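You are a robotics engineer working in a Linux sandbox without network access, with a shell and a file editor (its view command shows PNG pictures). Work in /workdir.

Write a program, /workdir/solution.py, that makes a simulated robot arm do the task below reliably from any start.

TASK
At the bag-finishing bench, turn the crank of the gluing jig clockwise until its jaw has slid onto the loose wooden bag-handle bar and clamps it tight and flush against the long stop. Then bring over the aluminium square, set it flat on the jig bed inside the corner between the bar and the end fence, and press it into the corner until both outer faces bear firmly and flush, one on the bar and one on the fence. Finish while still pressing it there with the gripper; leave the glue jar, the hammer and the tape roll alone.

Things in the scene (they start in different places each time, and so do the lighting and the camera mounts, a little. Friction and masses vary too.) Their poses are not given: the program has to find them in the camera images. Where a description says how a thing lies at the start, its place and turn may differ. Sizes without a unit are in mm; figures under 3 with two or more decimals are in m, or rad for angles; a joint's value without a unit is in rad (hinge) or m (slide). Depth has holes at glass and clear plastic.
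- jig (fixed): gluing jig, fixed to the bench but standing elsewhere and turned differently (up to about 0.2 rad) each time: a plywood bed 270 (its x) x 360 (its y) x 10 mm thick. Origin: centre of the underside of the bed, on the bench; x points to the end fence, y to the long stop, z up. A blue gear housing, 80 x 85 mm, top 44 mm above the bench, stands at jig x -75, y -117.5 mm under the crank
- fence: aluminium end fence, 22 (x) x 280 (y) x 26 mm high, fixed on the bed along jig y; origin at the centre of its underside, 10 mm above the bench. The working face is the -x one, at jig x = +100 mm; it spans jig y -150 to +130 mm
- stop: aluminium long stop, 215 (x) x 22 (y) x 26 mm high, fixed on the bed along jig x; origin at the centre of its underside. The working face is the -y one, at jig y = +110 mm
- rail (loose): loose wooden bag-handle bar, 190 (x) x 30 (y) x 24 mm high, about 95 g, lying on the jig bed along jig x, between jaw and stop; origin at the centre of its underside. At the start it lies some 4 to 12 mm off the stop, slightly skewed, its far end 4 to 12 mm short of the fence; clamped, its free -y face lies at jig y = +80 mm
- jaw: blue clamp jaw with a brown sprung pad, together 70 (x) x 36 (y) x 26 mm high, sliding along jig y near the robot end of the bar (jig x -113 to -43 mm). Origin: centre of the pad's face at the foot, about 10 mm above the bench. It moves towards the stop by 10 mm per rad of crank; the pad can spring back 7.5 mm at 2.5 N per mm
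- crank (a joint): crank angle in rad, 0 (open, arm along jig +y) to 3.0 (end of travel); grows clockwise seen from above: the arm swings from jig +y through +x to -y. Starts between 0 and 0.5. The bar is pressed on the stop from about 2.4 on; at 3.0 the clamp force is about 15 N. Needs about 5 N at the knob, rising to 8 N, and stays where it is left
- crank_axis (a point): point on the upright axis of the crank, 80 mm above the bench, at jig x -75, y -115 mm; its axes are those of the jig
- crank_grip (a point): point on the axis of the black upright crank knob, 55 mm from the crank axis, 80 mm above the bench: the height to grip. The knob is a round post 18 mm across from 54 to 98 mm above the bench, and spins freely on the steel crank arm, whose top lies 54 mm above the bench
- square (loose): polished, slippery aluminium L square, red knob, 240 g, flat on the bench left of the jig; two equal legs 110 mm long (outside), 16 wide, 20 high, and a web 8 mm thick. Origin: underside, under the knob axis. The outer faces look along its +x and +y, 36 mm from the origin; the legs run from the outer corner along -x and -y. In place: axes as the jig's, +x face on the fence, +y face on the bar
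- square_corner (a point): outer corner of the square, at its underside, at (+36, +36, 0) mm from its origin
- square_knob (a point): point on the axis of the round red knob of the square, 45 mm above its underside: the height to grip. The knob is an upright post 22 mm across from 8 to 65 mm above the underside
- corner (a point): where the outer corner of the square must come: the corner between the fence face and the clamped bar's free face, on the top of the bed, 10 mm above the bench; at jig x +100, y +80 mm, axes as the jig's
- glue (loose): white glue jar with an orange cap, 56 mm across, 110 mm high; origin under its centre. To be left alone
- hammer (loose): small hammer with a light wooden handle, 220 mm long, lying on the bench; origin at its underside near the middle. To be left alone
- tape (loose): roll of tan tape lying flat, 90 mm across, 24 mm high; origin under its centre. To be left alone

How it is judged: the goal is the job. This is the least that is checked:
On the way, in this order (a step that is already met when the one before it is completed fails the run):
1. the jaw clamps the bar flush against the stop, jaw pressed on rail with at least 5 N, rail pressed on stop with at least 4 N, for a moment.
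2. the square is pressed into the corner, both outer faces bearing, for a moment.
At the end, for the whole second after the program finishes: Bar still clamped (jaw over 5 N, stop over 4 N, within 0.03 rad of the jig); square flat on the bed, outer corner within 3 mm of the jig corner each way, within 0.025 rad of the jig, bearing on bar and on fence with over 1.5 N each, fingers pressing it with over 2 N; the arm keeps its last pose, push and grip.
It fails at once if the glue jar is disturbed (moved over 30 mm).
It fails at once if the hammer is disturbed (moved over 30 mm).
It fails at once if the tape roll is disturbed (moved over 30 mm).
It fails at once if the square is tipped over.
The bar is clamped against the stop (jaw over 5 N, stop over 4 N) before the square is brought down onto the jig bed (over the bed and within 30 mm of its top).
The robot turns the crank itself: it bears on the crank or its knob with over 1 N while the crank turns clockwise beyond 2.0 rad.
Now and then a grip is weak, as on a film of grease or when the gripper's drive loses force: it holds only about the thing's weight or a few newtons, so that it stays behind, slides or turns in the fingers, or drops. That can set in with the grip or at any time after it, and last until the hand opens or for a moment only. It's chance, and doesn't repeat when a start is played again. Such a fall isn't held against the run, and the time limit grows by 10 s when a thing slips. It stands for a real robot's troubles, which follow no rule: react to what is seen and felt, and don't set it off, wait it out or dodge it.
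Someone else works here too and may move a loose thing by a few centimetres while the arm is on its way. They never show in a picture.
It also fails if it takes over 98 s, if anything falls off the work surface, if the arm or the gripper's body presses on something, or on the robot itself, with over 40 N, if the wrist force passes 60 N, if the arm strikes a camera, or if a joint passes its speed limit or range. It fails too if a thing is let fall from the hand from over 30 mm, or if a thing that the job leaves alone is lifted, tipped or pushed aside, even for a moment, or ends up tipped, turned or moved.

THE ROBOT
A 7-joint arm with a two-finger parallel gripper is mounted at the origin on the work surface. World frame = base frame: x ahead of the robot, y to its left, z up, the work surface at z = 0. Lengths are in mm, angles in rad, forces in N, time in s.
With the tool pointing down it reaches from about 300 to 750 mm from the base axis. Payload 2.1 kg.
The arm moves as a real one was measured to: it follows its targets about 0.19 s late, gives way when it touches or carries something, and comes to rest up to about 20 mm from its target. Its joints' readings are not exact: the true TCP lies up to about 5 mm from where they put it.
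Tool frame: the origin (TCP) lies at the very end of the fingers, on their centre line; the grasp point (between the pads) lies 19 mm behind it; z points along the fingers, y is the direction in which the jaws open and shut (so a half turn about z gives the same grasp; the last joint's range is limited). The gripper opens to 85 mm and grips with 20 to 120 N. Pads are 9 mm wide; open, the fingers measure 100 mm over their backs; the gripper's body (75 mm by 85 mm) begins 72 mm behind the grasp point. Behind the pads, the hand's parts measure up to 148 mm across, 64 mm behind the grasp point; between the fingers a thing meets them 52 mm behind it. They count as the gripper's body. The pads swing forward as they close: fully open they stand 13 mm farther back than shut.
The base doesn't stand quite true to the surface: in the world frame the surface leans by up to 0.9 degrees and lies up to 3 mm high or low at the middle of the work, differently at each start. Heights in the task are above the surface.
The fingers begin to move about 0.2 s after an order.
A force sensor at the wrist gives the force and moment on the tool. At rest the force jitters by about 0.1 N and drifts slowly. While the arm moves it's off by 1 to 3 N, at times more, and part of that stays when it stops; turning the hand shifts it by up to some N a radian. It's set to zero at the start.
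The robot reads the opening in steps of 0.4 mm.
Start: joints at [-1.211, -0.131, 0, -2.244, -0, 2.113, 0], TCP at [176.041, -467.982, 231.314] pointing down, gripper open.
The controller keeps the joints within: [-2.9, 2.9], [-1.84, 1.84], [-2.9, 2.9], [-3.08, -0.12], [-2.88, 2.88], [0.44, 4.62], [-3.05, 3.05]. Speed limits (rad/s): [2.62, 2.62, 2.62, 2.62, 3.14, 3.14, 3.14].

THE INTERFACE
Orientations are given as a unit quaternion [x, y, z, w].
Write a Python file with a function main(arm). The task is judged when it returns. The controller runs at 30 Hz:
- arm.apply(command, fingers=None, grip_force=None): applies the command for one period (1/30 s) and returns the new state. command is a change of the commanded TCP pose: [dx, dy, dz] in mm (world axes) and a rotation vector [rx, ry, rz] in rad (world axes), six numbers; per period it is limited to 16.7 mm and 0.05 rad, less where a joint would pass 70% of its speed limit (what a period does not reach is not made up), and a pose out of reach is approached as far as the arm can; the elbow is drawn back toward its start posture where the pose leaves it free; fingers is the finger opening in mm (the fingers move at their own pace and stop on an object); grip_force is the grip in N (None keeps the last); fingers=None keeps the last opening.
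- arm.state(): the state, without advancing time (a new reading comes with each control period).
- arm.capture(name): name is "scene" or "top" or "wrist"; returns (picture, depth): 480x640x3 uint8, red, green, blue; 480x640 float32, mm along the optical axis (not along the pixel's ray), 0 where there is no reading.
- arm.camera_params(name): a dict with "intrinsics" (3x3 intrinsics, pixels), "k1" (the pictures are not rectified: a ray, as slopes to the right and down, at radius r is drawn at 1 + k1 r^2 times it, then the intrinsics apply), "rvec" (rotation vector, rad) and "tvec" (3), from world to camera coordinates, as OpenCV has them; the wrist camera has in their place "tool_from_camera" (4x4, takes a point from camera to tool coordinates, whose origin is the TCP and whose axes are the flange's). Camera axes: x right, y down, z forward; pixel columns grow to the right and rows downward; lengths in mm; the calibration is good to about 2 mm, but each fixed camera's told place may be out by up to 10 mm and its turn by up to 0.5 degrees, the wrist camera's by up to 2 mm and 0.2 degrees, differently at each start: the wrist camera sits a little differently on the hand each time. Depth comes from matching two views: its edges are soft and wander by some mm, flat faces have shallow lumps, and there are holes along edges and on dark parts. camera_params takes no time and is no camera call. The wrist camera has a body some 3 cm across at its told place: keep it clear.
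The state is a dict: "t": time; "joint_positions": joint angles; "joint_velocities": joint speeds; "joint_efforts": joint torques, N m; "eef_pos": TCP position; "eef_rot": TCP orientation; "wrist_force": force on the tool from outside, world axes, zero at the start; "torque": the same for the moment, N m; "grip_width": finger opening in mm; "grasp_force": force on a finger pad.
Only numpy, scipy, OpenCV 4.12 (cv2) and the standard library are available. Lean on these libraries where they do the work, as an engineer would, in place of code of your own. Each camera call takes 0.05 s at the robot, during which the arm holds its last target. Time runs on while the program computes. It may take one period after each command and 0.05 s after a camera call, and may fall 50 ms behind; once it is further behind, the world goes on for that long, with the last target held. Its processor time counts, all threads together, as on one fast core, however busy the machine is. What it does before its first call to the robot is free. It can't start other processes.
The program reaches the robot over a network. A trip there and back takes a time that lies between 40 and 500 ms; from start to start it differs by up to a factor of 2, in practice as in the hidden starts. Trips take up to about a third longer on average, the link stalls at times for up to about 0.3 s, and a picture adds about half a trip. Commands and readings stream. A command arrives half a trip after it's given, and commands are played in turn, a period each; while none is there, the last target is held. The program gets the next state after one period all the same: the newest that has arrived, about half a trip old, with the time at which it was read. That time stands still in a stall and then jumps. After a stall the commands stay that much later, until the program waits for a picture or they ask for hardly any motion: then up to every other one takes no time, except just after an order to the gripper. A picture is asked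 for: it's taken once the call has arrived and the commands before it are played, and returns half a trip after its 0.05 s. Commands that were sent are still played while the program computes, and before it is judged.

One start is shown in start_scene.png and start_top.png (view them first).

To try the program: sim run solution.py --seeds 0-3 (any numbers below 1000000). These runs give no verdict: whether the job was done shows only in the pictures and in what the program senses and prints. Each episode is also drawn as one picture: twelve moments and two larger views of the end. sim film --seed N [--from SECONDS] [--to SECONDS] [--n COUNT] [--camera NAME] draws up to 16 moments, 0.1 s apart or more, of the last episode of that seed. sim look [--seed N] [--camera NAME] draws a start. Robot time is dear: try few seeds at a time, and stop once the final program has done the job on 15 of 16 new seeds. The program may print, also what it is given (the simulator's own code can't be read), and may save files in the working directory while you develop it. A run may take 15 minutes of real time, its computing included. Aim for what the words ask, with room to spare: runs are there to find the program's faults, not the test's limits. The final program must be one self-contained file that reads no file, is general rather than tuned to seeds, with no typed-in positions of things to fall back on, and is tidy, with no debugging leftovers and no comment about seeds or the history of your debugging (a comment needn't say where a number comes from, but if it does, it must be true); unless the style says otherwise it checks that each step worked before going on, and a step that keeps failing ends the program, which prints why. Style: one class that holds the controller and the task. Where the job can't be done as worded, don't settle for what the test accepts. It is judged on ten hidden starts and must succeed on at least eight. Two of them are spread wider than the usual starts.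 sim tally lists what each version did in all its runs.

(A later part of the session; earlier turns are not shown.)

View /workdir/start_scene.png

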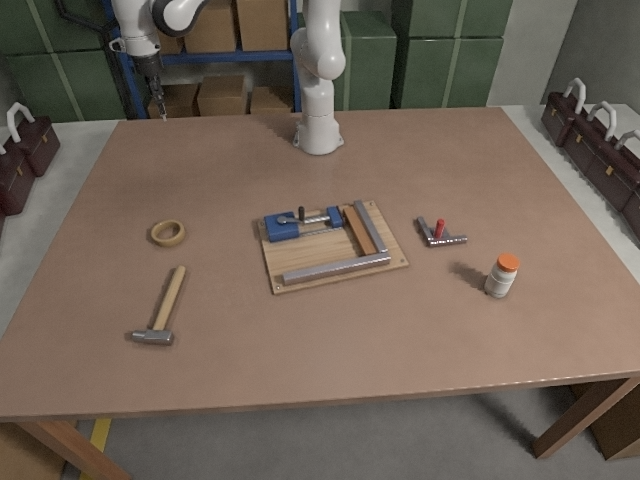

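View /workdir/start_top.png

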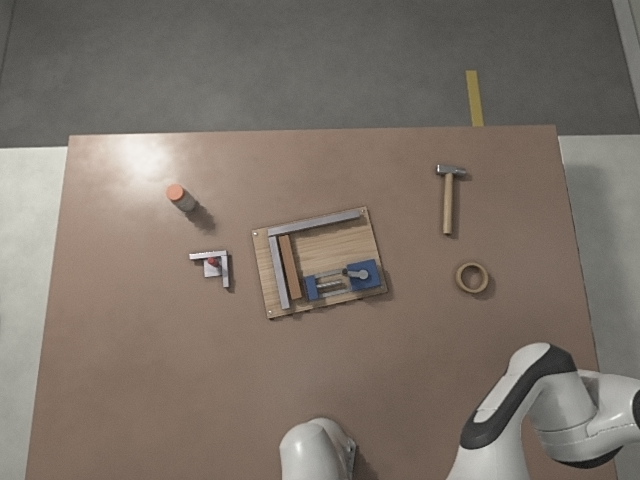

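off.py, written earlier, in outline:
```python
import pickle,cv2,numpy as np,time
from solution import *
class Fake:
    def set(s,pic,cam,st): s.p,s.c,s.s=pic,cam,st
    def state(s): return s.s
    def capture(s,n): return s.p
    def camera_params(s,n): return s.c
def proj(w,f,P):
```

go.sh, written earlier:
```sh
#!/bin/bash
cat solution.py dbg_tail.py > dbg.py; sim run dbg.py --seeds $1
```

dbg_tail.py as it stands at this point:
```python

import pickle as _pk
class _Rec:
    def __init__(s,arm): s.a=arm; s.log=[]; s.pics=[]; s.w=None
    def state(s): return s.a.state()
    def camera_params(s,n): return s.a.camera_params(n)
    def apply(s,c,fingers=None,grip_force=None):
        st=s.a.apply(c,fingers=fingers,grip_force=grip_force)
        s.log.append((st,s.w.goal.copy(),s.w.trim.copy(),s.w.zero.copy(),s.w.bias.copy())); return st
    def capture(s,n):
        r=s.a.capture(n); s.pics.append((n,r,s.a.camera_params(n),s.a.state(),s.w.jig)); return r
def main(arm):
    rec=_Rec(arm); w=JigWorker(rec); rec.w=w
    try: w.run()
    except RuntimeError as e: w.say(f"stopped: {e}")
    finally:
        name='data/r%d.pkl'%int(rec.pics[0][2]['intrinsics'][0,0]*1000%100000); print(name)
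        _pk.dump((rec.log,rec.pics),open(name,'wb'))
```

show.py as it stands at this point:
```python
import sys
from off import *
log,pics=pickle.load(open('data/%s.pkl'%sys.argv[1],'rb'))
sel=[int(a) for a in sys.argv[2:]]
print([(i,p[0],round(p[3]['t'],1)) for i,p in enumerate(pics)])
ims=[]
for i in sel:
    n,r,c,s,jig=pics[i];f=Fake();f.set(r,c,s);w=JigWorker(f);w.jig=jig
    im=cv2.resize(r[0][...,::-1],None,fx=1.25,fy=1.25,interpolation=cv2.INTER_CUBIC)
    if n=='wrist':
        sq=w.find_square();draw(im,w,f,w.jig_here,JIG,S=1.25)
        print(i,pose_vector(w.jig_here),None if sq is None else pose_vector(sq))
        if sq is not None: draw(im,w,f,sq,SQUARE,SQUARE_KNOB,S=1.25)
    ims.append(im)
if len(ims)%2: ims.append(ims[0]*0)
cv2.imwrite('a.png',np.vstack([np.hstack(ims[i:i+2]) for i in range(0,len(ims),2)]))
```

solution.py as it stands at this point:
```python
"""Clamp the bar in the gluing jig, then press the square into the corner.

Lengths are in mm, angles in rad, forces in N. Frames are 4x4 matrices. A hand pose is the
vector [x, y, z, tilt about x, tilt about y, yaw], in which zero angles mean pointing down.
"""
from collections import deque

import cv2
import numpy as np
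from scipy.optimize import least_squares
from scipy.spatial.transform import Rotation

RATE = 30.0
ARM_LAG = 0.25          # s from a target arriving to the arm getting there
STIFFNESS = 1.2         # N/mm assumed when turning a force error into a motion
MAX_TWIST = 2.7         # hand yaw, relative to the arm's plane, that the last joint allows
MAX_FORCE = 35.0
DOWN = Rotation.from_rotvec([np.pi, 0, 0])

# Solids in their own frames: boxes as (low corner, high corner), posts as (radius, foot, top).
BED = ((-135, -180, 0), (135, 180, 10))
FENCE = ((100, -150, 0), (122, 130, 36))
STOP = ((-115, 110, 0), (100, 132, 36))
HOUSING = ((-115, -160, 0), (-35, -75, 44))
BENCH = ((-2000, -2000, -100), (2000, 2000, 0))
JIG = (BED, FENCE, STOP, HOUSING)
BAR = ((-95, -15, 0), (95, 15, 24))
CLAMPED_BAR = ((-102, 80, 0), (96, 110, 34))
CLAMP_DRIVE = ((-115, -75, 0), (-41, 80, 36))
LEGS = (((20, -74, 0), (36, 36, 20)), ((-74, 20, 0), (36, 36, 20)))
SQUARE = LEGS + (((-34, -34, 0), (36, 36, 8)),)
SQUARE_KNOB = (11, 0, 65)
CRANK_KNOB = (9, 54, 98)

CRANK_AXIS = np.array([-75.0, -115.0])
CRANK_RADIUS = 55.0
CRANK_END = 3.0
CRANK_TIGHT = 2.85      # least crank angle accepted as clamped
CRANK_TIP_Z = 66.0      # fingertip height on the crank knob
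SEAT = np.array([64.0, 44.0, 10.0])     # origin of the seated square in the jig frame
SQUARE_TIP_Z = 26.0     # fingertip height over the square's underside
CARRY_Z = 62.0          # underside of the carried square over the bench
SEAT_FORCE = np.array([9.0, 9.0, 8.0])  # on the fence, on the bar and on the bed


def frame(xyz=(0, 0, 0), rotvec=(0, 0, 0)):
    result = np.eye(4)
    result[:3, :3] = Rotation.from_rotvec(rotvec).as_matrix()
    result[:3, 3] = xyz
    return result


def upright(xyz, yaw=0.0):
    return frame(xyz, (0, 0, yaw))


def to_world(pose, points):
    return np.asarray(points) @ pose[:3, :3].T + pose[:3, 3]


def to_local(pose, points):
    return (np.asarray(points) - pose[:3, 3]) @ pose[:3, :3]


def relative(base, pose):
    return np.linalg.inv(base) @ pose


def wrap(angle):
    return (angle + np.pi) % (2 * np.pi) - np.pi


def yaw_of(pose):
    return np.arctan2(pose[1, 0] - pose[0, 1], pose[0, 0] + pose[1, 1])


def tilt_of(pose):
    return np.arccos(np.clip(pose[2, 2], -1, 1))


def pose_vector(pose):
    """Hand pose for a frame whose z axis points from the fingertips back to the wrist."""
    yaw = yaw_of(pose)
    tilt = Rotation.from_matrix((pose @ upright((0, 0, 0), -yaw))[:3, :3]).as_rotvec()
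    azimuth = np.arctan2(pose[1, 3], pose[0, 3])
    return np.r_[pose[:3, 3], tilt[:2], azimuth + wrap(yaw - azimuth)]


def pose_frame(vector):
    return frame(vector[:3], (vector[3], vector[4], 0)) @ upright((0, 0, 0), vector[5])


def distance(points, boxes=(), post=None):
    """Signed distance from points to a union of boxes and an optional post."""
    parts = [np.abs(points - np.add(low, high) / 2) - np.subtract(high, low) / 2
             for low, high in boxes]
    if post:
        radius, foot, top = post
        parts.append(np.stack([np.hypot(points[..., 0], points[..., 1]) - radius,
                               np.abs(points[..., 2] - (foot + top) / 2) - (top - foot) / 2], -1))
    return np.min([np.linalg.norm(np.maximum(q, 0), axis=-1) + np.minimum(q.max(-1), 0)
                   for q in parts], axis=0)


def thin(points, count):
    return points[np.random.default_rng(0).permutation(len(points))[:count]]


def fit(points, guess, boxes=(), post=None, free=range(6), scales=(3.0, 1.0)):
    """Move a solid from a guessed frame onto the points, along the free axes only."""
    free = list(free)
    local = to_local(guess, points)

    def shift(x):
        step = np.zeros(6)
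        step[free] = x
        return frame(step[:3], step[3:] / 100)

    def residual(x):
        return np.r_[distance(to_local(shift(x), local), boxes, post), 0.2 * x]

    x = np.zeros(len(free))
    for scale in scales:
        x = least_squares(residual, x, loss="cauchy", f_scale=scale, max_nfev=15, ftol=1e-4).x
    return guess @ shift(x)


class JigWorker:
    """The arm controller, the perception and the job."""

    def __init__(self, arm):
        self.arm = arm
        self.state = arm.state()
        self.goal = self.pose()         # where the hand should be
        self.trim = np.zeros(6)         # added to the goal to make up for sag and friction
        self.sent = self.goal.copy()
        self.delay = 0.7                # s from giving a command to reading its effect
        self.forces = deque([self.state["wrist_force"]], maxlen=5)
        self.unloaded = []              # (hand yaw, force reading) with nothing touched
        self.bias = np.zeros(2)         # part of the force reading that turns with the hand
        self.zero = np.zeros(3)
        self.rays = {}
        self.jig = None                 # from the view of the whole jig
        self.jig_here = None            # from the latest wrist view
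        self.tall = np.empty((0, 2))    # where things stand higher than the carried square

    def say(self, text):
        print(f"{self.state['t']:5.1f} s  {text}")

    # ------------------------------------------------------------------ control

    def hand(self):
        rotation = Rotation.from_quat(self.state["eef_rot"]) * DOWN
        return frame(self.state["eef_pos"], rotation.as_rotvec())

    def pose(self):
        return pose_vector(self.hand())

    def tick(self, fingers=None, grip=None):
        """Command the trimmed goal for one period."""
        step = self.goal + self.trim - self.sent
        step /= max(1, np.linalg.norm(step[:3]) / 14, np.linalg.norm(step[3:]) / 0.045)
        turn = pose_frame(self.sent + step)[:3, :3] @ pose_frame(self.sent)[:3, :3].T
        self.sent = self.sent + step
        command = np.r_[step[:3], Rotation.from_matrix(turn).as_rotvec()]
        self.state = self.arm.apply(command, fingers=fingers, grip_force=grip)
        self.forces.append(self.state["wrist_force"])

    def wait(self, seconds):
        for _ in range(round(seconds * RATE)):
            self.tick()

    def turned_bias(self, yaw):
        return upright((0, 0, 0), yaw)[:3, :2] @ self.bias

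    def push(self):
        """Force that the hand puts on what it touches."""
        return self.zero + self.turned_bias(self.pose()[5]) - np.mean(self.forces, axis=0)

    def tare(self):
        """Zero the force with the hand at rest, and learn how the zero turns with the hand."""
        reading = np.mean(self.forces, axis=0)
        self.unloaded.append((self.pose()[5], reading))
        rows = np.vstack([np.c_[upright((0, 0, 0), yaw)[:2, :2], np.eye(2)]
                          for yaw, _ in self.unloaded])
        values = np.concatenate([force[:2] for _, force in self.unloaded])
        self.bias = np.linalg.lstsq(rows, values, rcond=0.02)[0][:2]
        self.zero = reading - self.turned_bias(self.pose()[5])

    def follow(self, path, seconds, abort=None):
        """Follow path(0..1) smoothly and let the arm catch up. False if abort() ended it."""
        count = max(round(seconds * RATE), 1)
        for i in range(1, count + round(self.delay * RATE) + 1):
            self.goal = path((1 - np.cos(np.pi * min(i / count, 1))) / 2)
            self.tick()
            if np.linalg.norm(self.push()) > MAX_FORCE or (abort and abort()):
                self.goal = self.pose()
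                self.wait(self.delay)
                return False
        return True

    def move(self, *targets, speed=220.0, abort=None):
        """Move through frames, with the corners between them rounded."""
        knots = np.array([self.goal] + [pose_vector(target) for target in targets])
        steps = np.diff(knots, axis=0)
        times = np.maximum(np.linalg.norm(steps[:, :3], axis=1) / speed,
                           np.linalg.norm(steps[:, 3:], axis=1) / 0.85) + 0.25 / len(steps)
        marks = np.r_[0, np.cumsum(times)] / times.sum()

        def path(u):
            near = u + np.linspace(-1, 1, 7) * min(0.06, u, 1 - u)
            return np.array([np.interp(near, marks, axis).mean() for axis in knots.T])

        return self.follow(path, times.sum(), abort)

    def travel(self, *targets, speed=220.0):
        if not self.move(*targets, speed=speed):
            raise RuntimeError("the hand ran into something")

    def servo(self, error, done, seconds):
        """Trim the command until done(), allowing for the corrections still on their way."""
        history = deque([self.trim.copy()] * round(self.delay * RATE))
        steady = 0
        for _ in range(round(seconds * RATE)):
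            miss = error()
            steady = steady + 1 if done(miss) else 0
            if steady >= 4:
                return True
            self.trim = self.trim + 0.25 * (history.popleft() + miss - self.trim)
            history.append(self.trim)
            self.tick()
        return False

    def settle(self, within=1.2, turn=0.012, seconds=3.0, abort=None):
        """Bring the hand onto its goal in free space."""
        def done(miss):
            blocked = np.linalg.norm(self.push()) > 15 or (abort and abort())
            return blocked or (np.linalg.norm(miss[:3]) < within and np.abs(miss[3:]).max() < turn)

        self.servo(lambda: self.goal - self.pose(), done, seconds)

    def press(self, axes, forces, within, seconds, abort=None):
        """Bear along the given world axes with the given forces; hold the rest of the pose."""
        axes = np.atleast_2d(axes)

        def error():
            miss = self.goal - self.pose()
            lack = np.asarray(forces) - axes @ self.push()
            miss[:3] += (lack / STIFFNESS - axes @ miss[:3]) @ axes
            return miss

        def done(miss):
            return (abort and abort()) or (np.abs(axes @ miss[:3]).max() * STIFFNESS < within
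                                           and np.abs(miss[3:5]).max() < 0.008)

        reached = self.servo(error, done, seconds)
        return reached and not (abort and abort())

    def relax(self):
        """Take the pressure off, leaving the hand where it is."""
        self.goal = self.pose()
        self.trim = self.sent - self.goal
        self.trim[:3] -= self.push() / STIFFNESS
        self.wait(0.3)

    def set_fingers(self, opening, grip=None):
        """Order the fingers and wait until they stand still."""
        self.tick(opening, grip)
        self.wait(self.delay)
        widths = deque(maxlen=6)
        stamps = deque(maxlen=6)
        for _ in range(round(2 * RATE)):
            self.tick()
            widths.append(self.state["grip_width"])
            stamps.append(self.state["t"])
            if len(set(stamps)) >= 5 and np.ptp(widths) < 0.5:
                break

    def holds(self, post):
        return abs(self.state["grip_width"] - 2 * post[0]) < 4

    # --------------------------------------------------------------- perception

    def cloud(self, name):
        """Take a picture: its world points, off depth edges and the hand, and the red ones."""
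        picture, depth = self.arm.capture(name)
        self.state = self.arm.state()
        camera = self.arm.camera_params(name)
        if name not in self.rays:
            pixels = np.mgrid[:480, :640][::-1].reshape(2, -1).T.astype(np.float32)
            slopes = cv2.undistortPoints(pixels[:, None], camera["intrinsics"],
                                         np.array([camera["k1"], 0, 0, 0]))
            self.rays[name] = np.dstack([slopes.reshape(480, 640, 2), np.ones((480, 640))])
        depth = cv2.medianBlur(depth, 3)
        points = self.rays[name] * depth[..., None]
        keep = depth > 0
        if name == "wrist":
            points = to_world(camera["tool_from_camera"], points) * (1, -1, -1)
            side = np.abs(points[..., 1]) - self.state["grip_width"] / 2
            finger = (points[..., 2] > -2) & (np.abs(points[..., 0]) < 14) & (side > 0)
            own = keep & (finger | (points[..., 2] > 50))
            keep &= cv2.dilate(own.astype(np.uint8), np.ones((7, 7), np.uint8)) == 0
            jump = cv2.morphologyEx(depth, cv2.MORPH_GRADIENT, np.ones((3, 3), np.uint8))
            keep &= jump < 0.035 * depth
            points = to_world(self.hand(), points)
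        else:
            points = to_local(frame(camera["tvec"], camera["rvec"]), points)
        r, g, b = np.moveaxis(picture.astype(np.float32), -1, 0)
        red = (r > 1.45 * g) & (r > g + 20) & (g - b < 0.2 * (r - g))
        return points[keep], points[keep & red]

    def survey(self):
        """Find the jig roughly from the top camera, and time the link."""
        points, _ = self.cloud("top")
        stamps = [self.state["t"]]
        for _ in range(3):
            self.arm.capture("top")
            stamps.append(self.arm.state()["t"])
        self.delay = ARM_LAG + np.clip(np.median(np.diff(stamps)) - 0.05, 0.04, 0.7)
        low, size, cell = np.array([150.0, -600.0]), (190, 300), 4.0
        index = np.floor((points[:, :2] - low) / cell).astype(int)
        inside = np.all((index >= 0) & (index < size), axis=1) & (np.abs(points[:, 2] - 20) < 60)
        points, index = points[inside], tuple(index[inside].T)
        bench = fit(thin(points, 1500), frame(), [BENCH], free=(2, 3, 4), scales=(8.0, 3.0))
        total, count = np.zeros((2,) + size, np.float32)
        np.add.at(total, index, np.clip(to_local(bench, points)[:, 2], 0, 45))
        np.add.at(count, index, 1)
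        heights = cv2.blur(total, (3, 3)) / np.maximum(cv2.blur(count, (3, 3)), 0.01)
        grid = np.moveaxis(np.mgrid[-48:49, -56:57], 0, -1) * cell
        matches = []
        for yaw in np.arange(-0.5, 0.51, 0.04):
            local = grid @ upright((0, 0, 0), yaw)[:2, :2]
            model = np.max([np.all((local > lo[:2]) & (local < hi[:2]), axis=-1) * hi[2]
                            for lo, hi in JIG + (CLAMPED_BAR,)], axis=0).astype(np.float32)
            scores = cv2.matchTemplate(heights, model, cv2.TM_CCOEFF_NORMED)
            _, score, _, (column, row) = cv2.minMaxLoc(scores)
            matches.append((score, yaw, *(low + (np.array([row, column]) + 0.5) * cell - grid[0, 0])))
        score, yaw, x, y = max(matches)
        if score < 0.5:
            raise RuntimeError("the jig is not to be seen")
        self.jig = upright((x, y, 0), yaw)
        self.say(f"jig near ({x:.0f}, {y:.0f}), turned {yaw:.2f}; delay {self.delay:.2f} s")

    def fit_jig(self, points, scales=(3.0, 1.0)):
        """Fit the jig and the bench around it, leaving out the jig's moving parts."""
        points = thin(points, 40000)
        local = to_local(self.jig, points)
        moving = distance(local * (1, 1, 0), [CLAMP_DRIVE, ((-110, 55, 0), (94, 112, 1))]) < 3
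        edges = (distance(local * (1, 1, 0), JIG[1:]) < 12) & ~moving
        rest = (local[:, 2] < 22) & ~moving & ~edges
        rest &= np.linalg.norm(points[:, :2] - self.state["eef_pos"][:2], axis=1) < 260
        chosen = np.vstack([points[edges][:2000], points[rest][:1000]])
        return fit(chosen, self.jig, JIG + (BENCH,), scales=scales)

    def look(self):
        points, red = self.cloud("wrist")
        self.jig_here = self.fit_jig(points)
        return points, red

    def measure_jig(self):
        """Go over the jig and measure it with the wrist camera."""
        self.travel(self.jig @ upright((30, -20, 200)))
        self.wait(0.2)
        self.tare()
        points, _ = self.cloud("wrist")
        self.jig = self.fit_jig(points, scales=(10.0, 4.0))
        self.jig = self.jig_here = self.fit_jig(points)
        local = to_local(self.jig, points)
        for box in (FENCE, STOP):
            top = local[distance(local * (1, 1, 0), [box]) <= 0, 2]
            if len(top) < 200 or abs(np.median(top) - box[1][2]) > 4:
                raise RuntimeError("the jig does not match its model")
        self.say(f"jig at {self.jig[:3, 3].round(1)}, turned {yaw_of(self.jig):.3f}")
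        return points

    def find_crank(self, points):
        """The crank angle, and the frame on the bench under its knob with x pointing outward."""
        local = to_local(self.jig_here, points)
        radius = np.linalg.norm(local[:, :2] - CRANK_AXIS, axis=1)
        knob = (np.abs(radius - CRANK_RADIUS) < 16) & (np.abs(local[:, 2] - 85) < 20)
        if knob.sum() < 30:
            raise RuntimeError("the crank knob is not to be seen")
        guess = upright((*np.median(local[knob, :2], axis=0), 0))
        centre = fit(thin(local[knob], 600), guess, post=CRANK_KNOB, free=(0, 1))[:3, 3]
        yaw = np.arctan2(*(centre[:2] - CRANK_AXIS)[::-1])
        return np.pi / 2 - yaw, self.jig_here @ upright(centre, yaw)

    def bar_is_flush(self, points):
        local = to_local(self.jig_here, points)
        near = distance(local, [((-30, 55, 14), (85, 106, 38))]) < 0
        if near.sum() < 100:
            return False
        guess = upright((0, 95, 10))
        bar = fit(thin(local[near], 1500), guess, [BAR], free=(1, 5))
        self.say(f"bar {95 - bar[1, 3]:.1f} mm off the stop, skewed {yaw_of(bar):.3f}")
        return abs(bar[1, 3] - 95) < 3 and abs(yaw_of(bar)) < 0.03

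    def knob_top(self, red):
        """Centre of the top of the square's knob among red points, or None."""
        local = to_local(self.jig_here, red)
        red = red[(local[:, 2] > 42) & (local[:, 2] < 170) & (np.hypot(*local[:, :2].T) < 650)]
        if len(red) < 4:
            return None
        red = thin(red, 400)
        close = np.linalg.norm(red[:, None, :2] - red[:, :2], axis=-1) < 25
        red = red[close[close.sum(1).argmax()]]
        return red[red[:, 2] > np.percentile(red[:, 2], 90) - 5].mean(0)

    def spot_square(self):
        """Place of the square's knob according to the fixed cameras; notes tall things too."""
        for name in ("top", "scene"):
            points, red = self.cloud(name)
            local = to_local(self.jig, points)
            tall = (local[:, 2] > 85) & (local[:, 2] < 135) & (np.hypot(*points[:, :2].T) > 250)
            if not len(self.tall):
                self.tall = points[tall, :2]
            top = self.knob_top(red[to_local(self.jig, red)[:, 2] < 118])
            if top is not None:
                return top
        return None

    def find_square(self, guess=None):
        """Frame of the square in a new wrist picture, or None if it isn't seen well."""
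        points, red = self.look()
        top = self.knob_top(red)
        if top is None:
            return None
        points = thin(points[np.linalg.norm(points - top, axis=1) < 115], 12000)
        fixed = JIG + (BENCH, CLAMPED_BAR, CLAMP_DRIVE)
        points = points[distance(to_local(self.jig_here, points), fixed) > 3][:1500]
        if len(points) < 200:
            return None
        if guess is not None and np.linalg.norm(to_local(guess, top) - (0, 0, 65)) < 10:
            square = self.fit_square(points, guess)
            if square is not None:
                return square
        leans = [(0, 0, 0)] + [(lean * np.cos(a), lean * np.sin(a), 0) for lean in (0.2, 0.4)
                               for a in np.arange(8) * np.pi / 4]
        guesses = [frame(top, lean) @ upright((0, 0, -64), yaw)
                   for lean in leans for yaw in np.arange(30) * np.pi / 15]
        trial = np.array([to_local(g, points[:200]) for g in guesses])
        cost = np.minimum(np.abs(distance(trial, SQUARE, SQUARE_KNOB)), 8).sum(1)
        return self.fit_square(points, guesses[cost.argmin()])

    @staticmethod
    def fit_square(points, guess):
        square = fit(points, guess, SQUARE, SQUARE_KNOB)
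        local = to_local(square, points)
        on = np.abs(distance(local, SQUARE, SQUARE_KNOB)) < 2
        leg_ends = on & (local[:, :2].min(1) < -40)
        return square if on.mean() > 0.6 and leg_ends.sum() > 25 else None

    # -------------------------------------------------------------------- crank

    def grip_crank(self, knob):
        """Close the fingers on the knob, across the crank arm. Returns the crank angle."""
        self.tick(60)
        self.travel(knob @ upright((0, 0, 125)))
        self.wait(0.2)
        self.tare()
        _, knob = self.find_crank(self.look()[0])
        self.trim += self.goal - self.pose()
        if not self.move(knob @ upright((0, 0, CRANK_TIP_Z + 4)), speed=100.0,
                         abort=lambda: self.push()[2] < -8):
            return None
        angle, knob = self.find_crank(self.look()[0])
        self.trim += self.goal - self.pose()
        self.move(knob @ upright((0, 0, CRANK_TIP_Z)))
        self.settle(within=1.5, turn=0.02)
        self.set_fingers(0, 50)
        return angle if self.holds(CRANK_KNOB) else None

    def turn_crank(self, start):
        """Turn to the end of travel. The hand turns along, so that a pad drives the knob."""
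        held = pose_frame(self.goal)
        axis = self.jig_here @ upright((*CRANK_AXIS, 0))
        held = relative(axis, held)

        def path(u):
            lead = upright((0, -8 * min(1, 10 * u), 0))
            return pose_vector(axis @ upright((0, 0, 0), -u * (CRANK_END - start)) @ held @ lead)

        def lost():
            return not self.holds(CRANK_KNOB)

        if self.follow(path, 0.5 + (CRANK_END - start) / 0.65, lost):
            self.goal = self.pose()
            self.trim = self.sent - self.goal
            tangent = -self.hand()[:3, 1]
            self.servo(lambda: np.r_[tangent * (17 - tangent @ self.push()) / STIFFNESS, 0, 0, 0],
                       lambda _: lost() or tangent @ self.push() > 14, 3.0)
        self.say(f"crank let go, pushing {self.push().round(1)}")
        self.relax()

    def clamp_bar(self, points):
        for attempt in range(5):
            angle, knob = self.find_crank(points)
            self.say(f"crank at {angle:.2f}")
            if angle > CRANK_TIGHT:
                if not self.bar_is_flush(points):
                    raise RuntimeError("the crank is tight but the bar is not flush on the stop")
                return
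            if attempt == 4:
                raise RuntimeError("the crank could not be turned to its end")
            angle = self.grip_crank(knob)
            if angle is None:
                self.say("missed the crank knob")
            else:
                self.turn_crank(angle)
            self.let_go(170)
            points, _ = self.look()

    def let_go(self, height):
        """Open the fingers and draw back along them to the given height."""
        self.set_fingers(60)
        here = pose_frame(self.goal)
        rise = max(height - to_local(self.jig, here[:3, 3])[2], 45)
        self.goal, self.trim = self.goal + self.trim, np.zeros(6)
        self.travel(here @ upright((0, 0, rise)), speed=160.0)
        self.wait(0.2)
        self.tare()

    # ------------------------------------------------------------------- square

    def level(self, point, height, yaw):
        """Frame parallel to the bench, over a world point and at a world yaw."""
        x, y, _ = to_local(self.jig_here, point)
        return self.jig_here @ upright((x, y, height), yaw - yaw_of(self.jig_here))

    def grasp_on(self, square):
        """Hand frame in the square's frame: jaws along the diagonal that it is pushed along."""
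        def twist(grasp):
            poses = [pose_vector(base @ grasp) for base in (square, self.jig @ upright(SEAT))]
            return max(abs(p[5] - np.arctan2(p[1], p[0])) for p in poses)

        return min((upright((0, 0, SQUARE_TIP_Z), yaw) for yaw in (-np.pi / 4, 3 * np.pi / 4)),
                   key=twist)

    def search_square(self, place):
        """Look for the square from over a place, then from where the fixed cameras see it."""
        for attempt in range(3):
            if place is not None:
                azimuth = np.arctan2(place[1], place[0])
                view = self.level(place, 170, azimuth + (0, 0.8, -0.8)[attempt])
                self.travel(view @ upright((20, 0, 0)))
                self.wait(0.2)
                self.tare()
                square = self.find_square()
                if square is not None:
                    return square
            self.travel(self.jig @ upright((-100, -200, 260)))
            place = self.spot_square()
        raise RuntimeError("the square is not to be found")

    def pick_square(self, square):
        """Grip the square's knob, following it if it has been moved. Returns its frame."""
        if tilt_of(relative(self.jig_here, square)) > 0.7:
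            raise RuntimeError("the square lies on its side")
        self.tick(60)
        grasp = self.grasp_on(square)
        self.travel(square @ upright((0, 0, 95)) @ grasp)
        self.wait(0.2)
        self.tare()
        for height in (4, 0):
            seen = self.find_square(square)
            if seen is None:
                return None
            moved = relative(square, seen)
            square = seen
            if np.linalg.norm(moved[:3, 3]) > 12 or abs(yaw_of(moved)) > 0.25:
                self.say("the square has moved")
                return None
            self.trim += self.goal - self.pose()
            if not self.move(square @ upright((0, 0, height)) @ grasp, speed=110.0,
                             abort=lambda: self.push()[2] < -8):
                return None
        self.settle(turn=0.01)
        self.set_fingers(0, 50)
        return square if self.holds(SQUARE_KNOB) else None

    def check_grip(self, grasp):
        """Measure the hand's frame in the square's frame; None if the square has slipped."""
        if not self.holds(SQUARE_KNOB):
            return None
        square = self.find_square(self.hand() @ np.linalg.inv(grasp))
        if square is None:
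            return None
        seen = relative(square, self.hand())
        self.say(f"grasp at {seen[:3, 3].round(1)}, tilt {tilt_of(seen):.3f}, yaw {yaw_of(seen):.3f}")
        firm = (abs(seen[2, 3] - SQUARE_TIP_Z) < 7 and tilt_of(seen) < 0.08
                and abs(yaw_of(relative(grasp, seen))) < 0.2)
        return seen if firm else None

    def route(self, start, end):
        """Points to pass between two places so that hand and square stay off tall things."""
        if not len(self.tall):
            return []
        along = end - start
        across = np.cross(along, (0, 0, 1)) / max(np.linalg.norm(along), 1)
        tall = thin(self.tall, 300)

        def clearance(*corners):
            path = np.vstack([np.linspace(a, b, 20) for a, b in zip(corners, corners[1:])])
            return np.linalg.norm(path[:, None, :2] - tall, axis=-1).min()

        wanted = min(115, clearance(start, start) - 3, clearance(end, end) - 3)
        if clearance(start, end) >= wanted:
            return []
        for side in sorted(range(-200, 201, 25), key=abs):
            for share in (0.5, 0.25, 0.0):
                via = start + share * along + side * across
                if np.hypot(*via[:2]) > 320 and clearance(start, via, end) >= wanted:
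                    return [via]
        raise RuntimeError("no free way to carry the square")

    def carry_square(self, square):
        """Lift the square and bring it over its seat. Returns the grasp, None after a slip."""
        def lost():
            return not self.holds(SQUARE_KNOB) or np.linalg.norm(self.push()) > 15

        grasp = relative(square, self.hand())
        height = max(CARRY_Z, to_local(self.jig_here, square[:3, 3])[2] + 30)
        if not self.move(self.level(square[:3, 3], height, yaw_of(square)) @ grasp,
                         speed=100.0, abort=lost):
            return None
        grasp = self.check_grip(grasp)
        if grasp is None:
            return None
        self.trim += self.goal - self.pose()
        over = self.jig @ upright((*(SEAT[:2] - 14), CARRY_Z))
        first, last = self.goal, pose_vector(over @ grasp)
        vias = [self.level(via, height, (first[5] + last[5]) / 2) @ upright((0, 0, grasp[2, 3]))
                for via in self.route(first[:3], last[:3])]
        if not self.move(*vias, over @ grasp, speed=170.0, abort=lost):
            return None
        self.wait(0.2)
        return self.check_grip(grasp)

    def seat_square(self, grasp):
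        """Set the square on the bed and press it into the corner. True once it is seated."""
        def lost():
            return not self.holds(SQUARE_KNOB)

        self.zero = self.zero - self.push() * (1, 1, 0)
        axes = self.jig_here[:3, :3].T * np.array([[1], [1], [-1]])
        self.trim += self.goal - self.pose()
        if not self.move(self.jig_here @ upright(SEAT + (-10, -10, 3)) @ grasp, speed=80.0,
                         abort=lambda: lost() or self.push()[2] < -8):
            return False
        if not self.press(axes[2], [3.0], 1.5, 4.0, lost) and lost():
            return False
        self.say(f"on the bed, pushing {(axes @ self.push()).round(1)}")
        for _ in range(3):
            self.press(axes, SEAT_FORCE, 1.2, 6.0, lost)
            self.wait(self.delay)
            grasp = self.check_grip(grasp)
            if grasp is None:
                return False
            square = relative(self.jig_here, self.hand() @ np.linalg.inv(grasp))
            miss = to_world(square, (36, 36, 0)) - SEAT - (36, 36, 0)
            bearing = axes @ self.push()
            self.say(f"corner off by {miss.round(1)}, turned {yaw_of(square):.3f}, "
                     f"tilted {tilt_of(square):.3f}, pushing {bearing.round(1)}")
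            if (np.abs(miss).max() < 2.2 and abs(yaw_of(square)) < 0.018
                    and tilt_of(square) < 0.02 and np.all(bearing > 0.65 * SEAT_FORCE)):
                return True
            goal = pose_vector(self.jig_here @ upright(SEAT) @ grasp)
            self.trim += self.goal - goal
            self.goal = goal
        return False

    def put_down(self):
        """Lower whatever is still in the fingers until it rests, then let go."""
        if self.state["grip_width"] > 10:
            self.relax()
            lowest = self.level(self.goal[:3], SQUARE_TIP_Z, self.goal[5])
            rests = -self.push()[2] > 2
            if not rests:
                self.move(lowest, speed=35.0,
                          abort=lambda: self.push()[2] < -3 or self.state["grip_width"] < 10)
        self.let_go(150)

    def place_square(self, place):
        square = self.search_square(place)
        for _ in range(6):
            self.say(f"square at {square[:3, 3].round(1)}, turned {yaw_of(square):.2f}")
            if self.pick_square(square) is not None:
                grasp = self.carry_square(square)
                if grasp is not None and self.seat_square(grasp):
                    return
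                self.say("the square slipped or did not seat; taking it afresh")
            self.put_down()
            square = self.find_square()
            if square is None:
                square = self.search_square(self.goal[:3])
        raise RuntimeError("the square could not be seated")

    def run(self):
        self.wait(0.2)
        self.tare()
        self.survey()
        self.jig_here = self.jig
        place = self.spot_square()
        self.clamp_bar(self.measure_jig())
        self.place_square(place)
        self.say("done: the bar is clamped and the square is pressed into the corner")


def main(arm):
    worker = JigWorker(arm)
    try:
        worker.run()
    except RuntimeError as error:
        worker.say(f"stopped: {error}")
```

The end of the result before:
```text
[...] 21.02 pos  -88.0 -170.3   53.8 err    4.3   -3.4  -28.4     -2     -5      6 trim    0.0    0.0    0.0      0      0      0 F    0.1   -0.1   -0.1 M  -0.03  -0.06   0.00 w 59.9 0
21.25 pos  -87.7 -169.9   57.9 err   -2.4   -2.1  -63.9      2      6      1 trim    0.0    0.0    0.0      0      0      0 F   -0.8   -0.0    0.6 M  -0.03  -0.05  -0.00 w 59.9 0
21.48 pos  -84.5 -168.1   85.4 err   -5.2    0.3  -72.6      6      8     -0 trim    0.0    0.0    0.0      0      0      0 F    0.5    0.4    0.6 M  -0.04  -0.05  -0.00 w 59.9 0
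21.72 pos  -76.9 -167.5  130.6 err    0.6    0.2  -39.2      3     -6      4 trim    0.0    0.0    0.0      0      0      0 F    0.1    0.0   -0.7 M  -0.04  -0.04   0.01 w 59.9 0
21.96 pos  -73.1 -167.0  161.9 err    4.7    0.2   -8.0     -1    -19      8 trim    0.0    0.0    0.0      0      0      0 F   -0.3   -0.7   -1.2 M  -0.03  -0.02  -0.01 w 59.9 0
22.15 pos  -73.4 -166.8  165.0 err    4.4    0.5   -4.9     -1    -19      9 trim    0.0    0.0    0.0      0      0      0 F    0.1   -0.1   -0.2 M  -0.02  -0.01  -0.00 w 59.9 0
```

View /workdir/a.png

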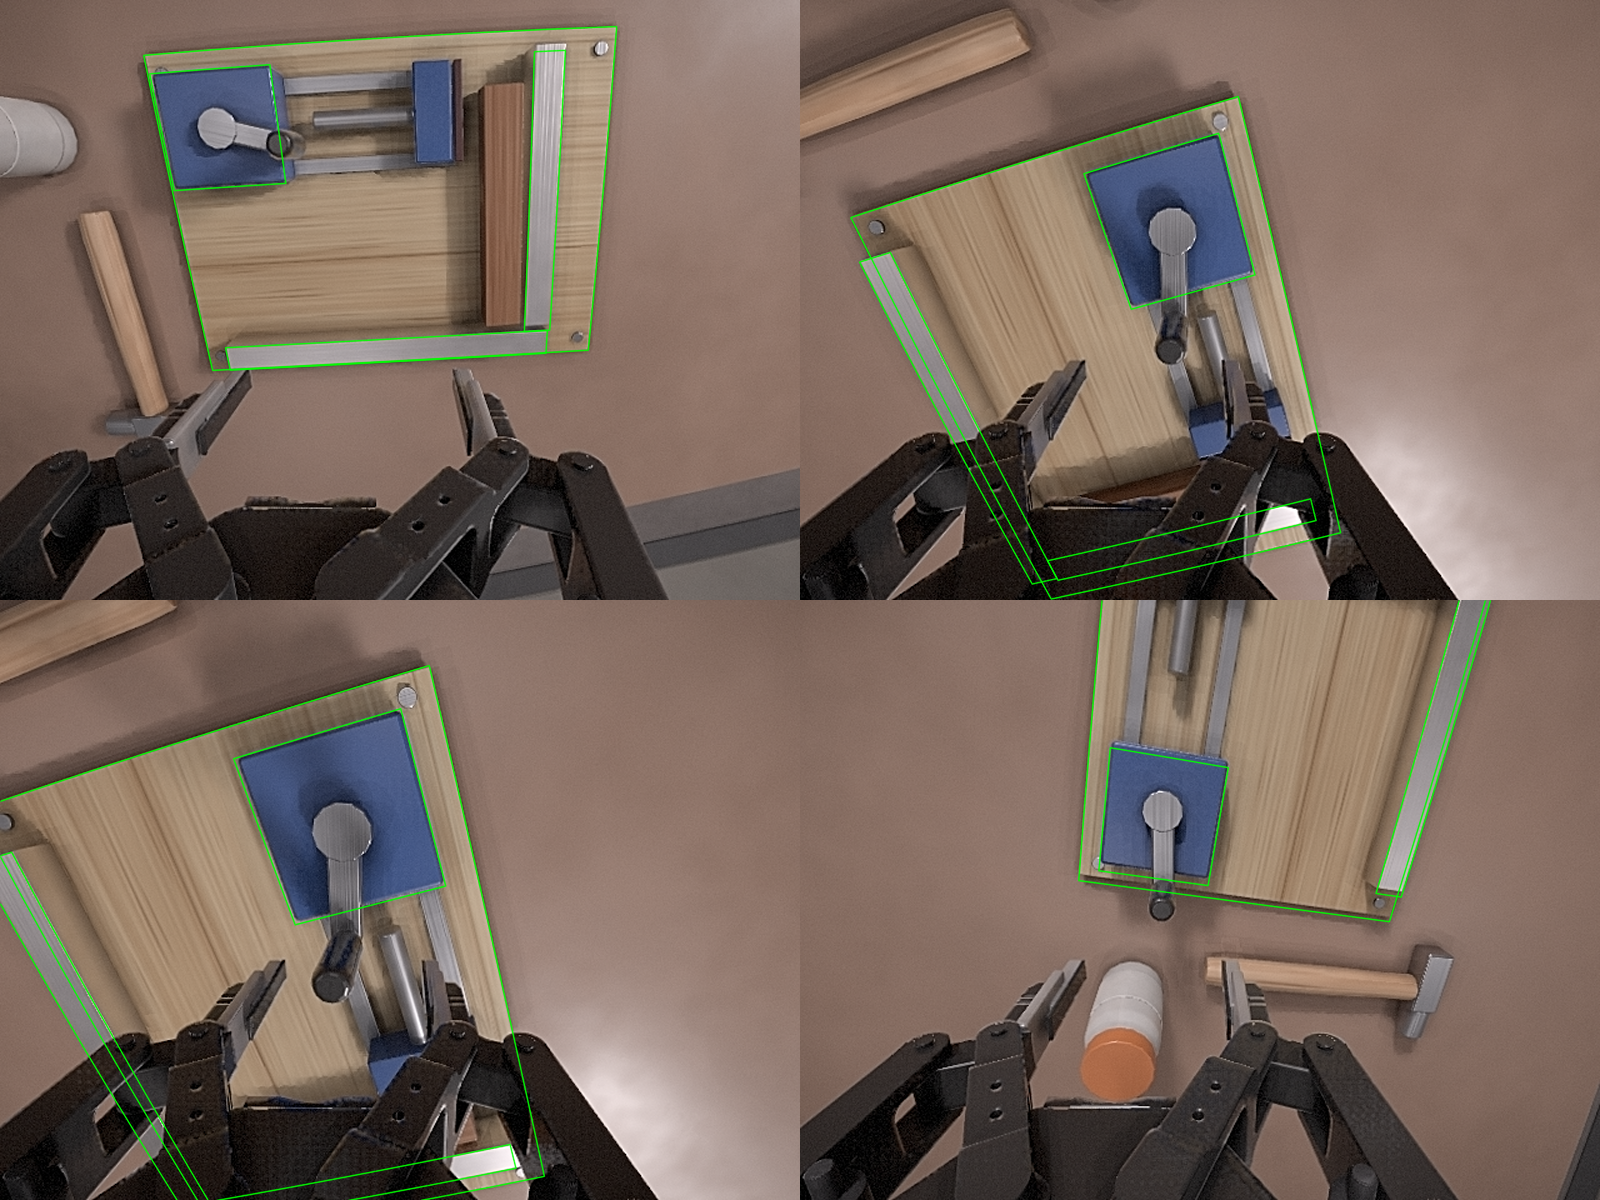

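```bash
cd /workdir; cat > fing.py <<'E'
import sys
from off import *
ims=[]
for name,i in [a.split(':') for a in sys.argv[1:]]:
    log,pics=pickle.load(open('data/%s.pkl'%name,'rb'))
    n,r,c,s,jig=pics[int(i)];f=Fake();f.set(r,c,s);w=JigWorker(f);w.cloud('wrist')
    d=r[1];P=to_world(c['tool_from_camera'],w.rays['wrist']*d[...,None])*(1,-1,-1)
    jump=cv2.morphologyEx(d,cv2.MORPH_GRADIENT,np.ones((3,3),'u1'))
    P=P[(d>0)&(jump<6)];P=P[(P[:,2]>-10)&(P[:,2]<60)&(abs(P[:,0])<20)&(abs(P[:,1])<60)]
    print(s['grip_width'],c['tool_from_camera'][:3,3])
    im=np.full((450,1500,3),255,'u1')
    def pl(u,v,o,col):
        for a,b in zip(u,v): cv2.circle(im,(int(o+a*6),int(390-b*6)),1,col,-1)
    pl(P[:,1],P[:,2],370,(0,0,0));L=P[P[:,1]<0];R=P[P[:,1]>0];pl(L[:,0],L[:,2],900,(255,0,0));pl(R[:,0],R[:,2],1250,(0,0,255))
    for x in (370,370-s['grip_width']*3,370+s['grip_width']*3,900-27,927,1250-27,1277): cv2.line(im,(int(x),0),(int(x),449),(0,200,0))
    cv2.line(im,(0,390),(1500,390),(0,200,0));ims.append(im)
    T=c['tool_from_camera'];pic=cv2.resize(r[0][260:400,140:440,::-1],None,fx=5,fy=5,interpolation=cv2.INTER_CUBIC)
cv2.imwrite('a.png',np.vstack(ims+[pic]))
E
python3 fing.py r1883:5 r1883:8
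```

View /workdir/a.png

```text
85.47 [ -83.188  -23.805 -169.488]
59.94 [ -83.188  -23.805 -169.488]
```

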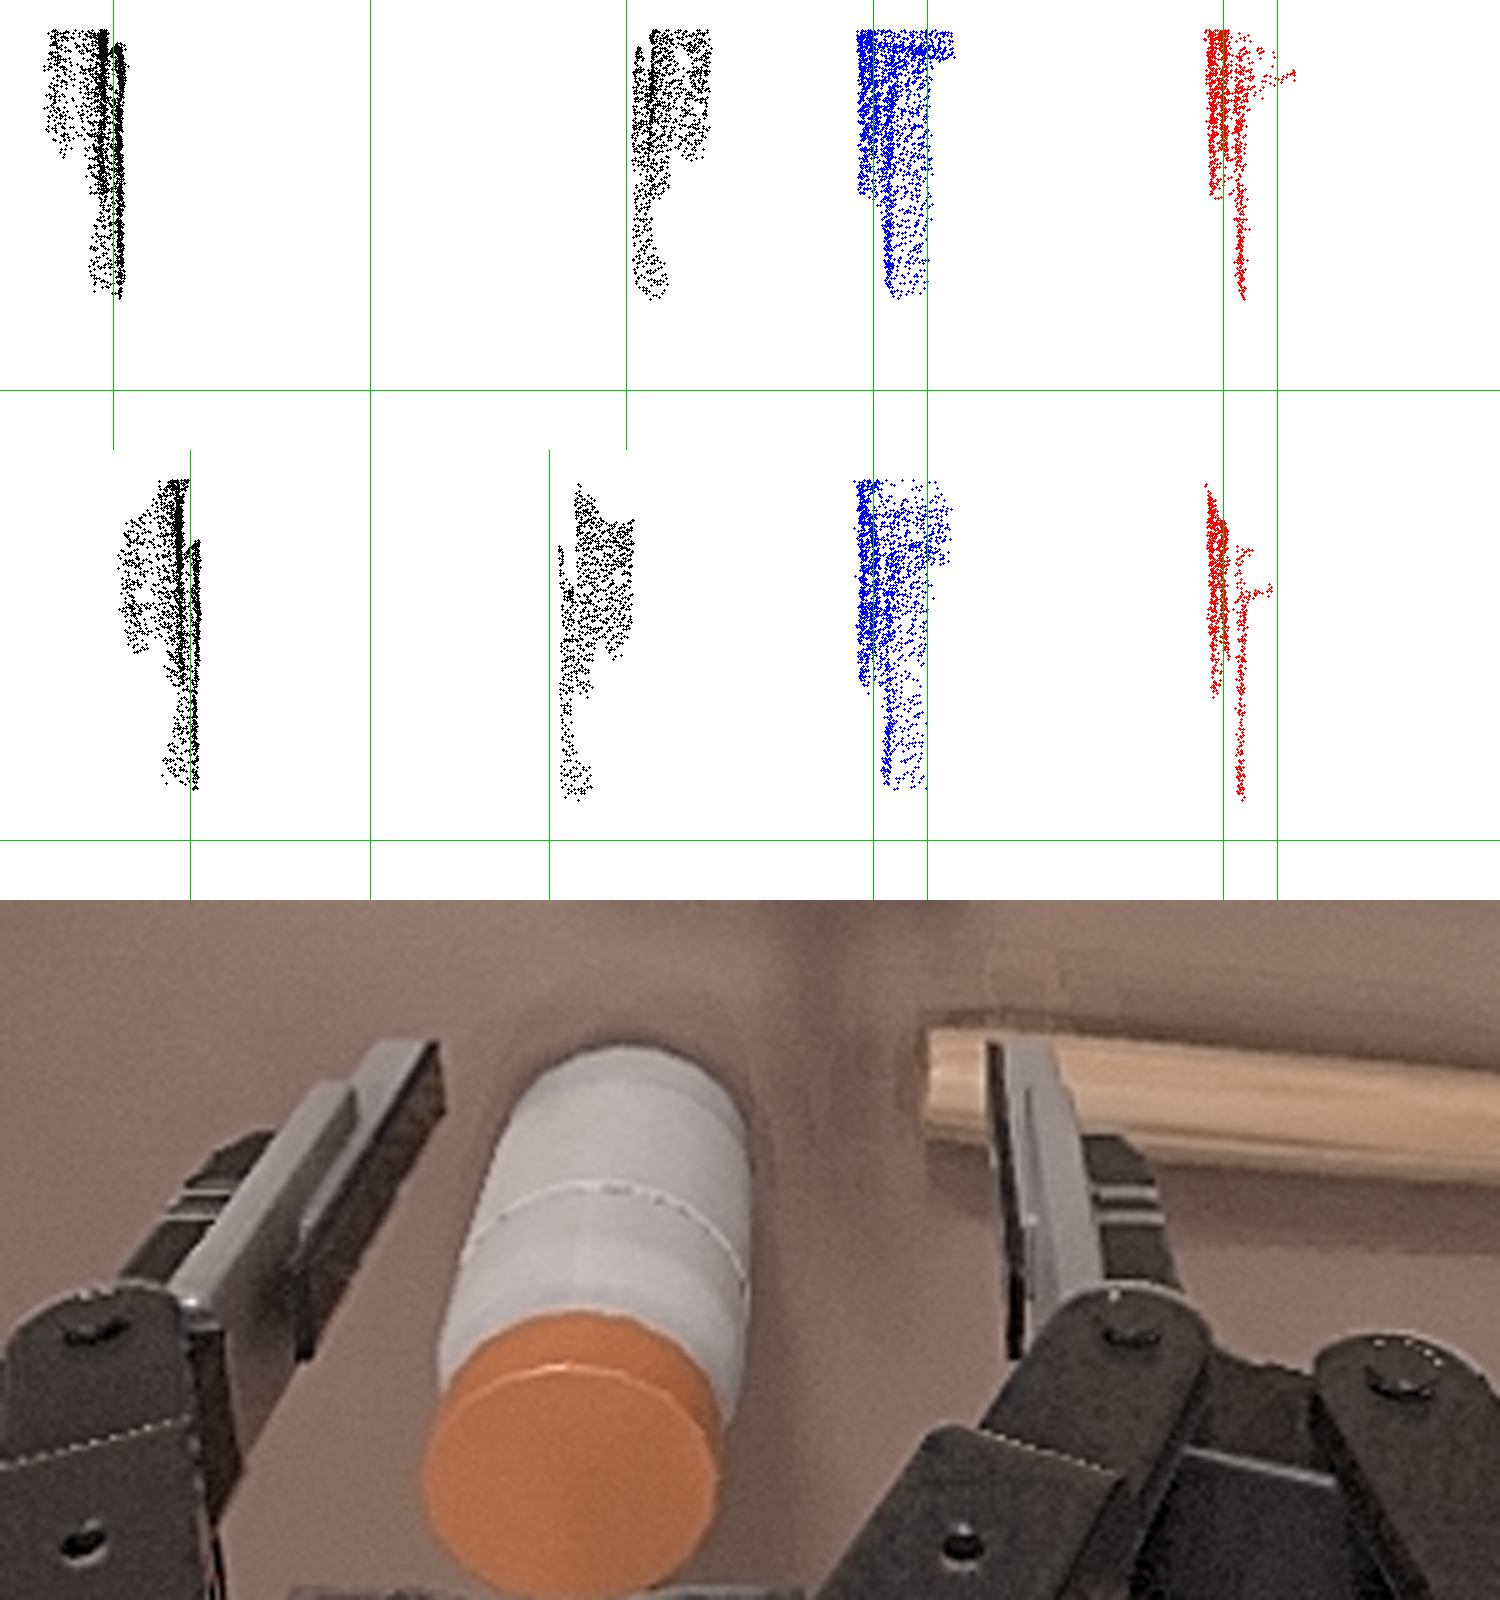

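```bash
cd /workdir; cat > ed.py <<'E'
def ed(*pairs):
    s=open('solution.py').read()
    for a,b in zip(pairs[::2],pairs[1::2]):
        assert s.count(a)==1,(s.count(a),a)
        s=s.replace(a,b)
    open('solution.py','w').write(s)
E
python3 - <<'E'
from ed import ed
ed('STIFFNESS = 1.2 ','STIFFNESS = 0.8 ',
'''BED = ((-135, -180, 0), (135, 180, 10))
FENCE = ((100, -150, 0), (122, 130, 36))
STOP = ((-115, 110, 0), (100, 132, 36))
HOUSING = ((-115, -160, 0), (-35, -75, 44))
''','''# The fixed ones reach down into the bench, so that only their tops and sides count as faces.
BED = ((-135, -180, -50), (135, 180, 10))
FENCE = ((100, -150, -50), (122, 130, 36))
STOP = ((-115, 110, -50), (100, 132, 36))
HOUSING = ((-115, -160, -50), (-35, -75, 44))
''',
'''MAX_TWIST = 2.7         # hand yaw, relative to the arm's plane, that the last joint allows
''','''PAD_WIDTH = 9.0
''',
'''        self.rays = {}
''','''        self.rays = {}
        self.camera_offset = None       # where the wrist camera sees the fingers' centre line
''',
'''            side = np.abs(points[..., 1]) - self.state["grip_width"] / 2
            finger = (points[..., 2] > -2) & (np.abs(points[..., 0]) < 14) & (side > 0)
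            own = keep & (finger | (points[..., 2] > 50))
            keep &= cv2.dilate(own.astype(np.uint8), np.ones((7, 7), np.uint8)) == 0
            jump = cv2.morphologyEx(depth, cv2.MORPH_GRADIENT, np.ones((3, 3), np.uint8))
            keep &= jump < 0.035 * depth
''','''            jump = cv2.morphologyEx(depth, cv2.MORPH_GRADIENT, np.ones((3, 3), np.uint8))
            smooth = jump < 0.035 * depth
            if self.camera_offset is None:
                self.camera_offset = self.find_fingertips(points[smooth])
            points -= self.camera_offset
            side = np.abs(points[..., 1]) - self.state["grip_width"] / 2
            finger = (points[..., 2] > -2) & (np.abs(points[..., 0]) < 14) & (side > -1)
            own = keep & (finger | (points[..., 2] > 50))
            keep = smooth & (cv2.dilate(own.astype(np.uint8), np.ones((7, 7), np.uint8)) == 0)
''',
'''    def survey(self):''','''    @staticmethod
    def find_fingertips(points):
        """Sideways error of the wrist camera, from the fully open fingers in the hand frame."""
        tips = points[(np.abs(points[:, 0]) < 12) & (np.abs(points[:, 2] - 23) < 6)]
        left, right = (tips[np.abs(tips[:, 1] - y) < 9] for y in (45, -45))
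        if min(len(left), len(right)) < 15:
            return np.zeros(3)
        near_face = min(np.median(left[:, 0]), np.median(right[:, 0]))
        middle = (np.percentile(left[:, 1], 5) + np.percentile(right[:, 1], 95)) / 2
        return np.clip([near_face + PAD_WIDTH / 2, middle, 0], -4, 4)

    def survey(self):''',
'''        moving = distance(local * (1, 1, 0), [CLAMP_DRIVE, ((-110, 55, 0), (94, 112, 1))]) < 3
        edges''','''        moving = distance(local, [CLAMP_DRIVE, ((-108, 55, 0), (93, 106, 36))]) < 3
        moving |= local[:, 2] > 50
        edges''',
'''def fit_jig(self, points, scales=(3.0, 1.0))''','''def fit_jig(self, points, scales=(5.0, 1.5))''',
'''        self.travel(self.jig @ upright((30, -20, 200)))
        self.wait(0.2)
        self.tare()
        points, _''','''        self.hover(self.jig @ upright((15, -20, 200)))
        points, _''',
'''    def travel(self, *targets, speed=220.0):
        if not self.move(*targets, speed=speed):
            raise RuntimeError("the hand ran into something")
''','''    def hover(self, *targets, speed=220.0):
        """Move the empty hand through free space, come to rest and zero the force."""
        if not self.move(*targets, speed=speed):
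            raise RuntimeError("the hand ran into something")
        self.wait(0.2)
        self.tare()
''',
'''        self.travel(knob @ upright((0, 0, 125)))
        self.wait(0.2)
        self.tare()
''','''        self.hover(knob @ upright((0, 0, 125)))
''',
'''        self.goal, self.trim = self.goal + self.trim, np.zeros(6)
        self.travel(here @ upright((0, 0, rise)), speed=160.0)
        self.wait(0.2)
        self.tare()
''','''        self.hover(here @ upright((0, 0, rise)), speed=160.0)
''',
'''                self.travel(view @ upright((20, 0, 0)))
                self.wait(0.2)
                self.tare()
''','''                self.hover(view @ upright((20, 0, 0)))
''',
'self.travel(self.jig @ upright((-100','self.hover(self.jig @ upright((-100',
'''        self.travel(square @ upright((0, 0, 95)) @ grasp)
        self.wait(0.2)
        self.tare()
''','''        self.hover(square @ upright((0, 0, 95)) @ grasp)
''',
'''        self.trim = self.sent - self.goal
        self.trim[:3] -= self.push() / STIFFNESS
        self.wait(0.3)
''','''        self.trim = np.array([0, 0, 3.0, 0, 0, 0])
        self.wait(0.4)
''',
'''        held = pose_frame(self.goal)
        axis = self.jig_here @ upright((*CRANK_AXIS, 0))
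        held = relative(axis, held)

        def path(u):
            lead = upright((0, -8 * min(1, 10 * u), 0))
            return pose_vector(axis @ upright((0, 0, 0), -u * (CRANK_END - start)) @ held @ lead)
''','''        axis = self.jig_here @ upright((*CRANK_AXIS, 0))
        held = relative(axis, pose_frame(self.goal))
        trim = self.trim.copy()

        def path(u):
            begun = min(1, 8 * u)
            self.trim = trim * (1 - begun) + (0, 0, 3 * begun, 0, 0, 0)
            lead = upright((0, -18 * begun, 0))
            return pose_vector(axis @ upright((0, 0, 0), -u * (CRANK_END - start)) @ held @ lead)
''',
'''            self.let_go(170)
            points, _ = self.look()
''','''            self.let_go(135)
            points = self.measure_jig()
''',
'''    def clamp_bar(self, points):
        for attempt in range(5):
            angle, knob''','''    def clamp_bar(self):
        for attempt in range(5):
            points = self.measure_jig()
            angle, knob''',
'''            self.let_go(135)
            points = self.measure_jig()
''','''            self.let_go(135)
''',
'self.clamp_bar(self.measure_jig())','self.clamp_bar()',
'''def main(arm):
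''','''def main(arm):
    np.set_printoptions(suppress=True)
''')
s=open('dbg_tail.py').read().replace("    rec=_Rec","    np.set_printoptions(suppress=True)\n    rec=_Rec").replace("print(name)","print(name,w.camera_offset)").replace("s.w.jig))","s.w.jig,s.w.camera_offset))")
open('dbg_tail.py','w').write(s)
E
python3 show.py r1883 5 6 7 8;  sed -i 's/n,r,c,s,jig=pics\[i\]/n,r,c,s,jig,off=pics[i]/; s/w.jig=jig/w.jig=jig;w.camera_offset=off/' show.py; ./go.sh 0
```

```text
[(0, 'top', 0.4), (1, 'top', 0.6), (2, 'top', 0.8), (3, 'top', 1.0), (4, 'top', 1.3), (5, 'wrist', 4.6), (6, 'wrist', 7.6), (7, 'wrist', 9.2), (8, 'wrist', 22.6)]
5 [ 559.382 -172.107    0.41    -0.008    0.006   -0.187] None
6 [ 560.098 -163.386   -0.013    0.001    0.003   -0.183] None
7 [ 560.739 -163.279    0.01     0.002    0.003   -0.183] None
8 [ 557.062 -171.901   -1.96    -0.001    0.013   -0.184] None
seed 0: ran (47.93 s, 2.02 s of it while the program computed)
  peaks (forces smoothed over 0.04 s; joint_speed as a share of its limit): {'wrist_N': 16.33, 'joint_speed': 0.39}
  printed:
      0.4 s  jig near (572, -166), turned -0.22; delay 0.42 s
      4.5 s  jig at [ 559.  -171.4    0.4], turned -0.186
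      4.5 s  crank at 0.27
     17.7 s  crank let go, pushing [-14.4   0.1   3.3]
     23.1 s  jig at [ 559.2 -171.4    0.5], turned -0.188
     23.1 s  crank at 3.01
     23.1 s  bar -0.7 mm off the stop, skewed -0.004
     26.9 s  square at [515.6 294.6   4.5], turned 0.36
     35.1 s  grasp at [ 0.6  0.  26. ], tilt 0.005, yaw -0.786
     39.2 s  grasp at [ 0.6 -0.  26.1], tilt 0.005, yaw -0.788
     42.1 s  on the bed, pushing [ 1.4 -0.5  2.1]
     46.4 s  grasp at [ 0.9  0.3 26. ], tilt 0.004, yaw -0.791
     46.4 s  corner off by [ 0.6  1.  -0.1], turned -0.006, tilted 0.004, pushing [9.2 8.4 8.3]
     46.4 s  done: the bar is clamped and the square is pressed into the corner
    data/r1883.pkl [3.13032322 1.1380385  0.        ]
seed 0 drawn, picture: /workdir/pics/film_3_0.png
1 run
```

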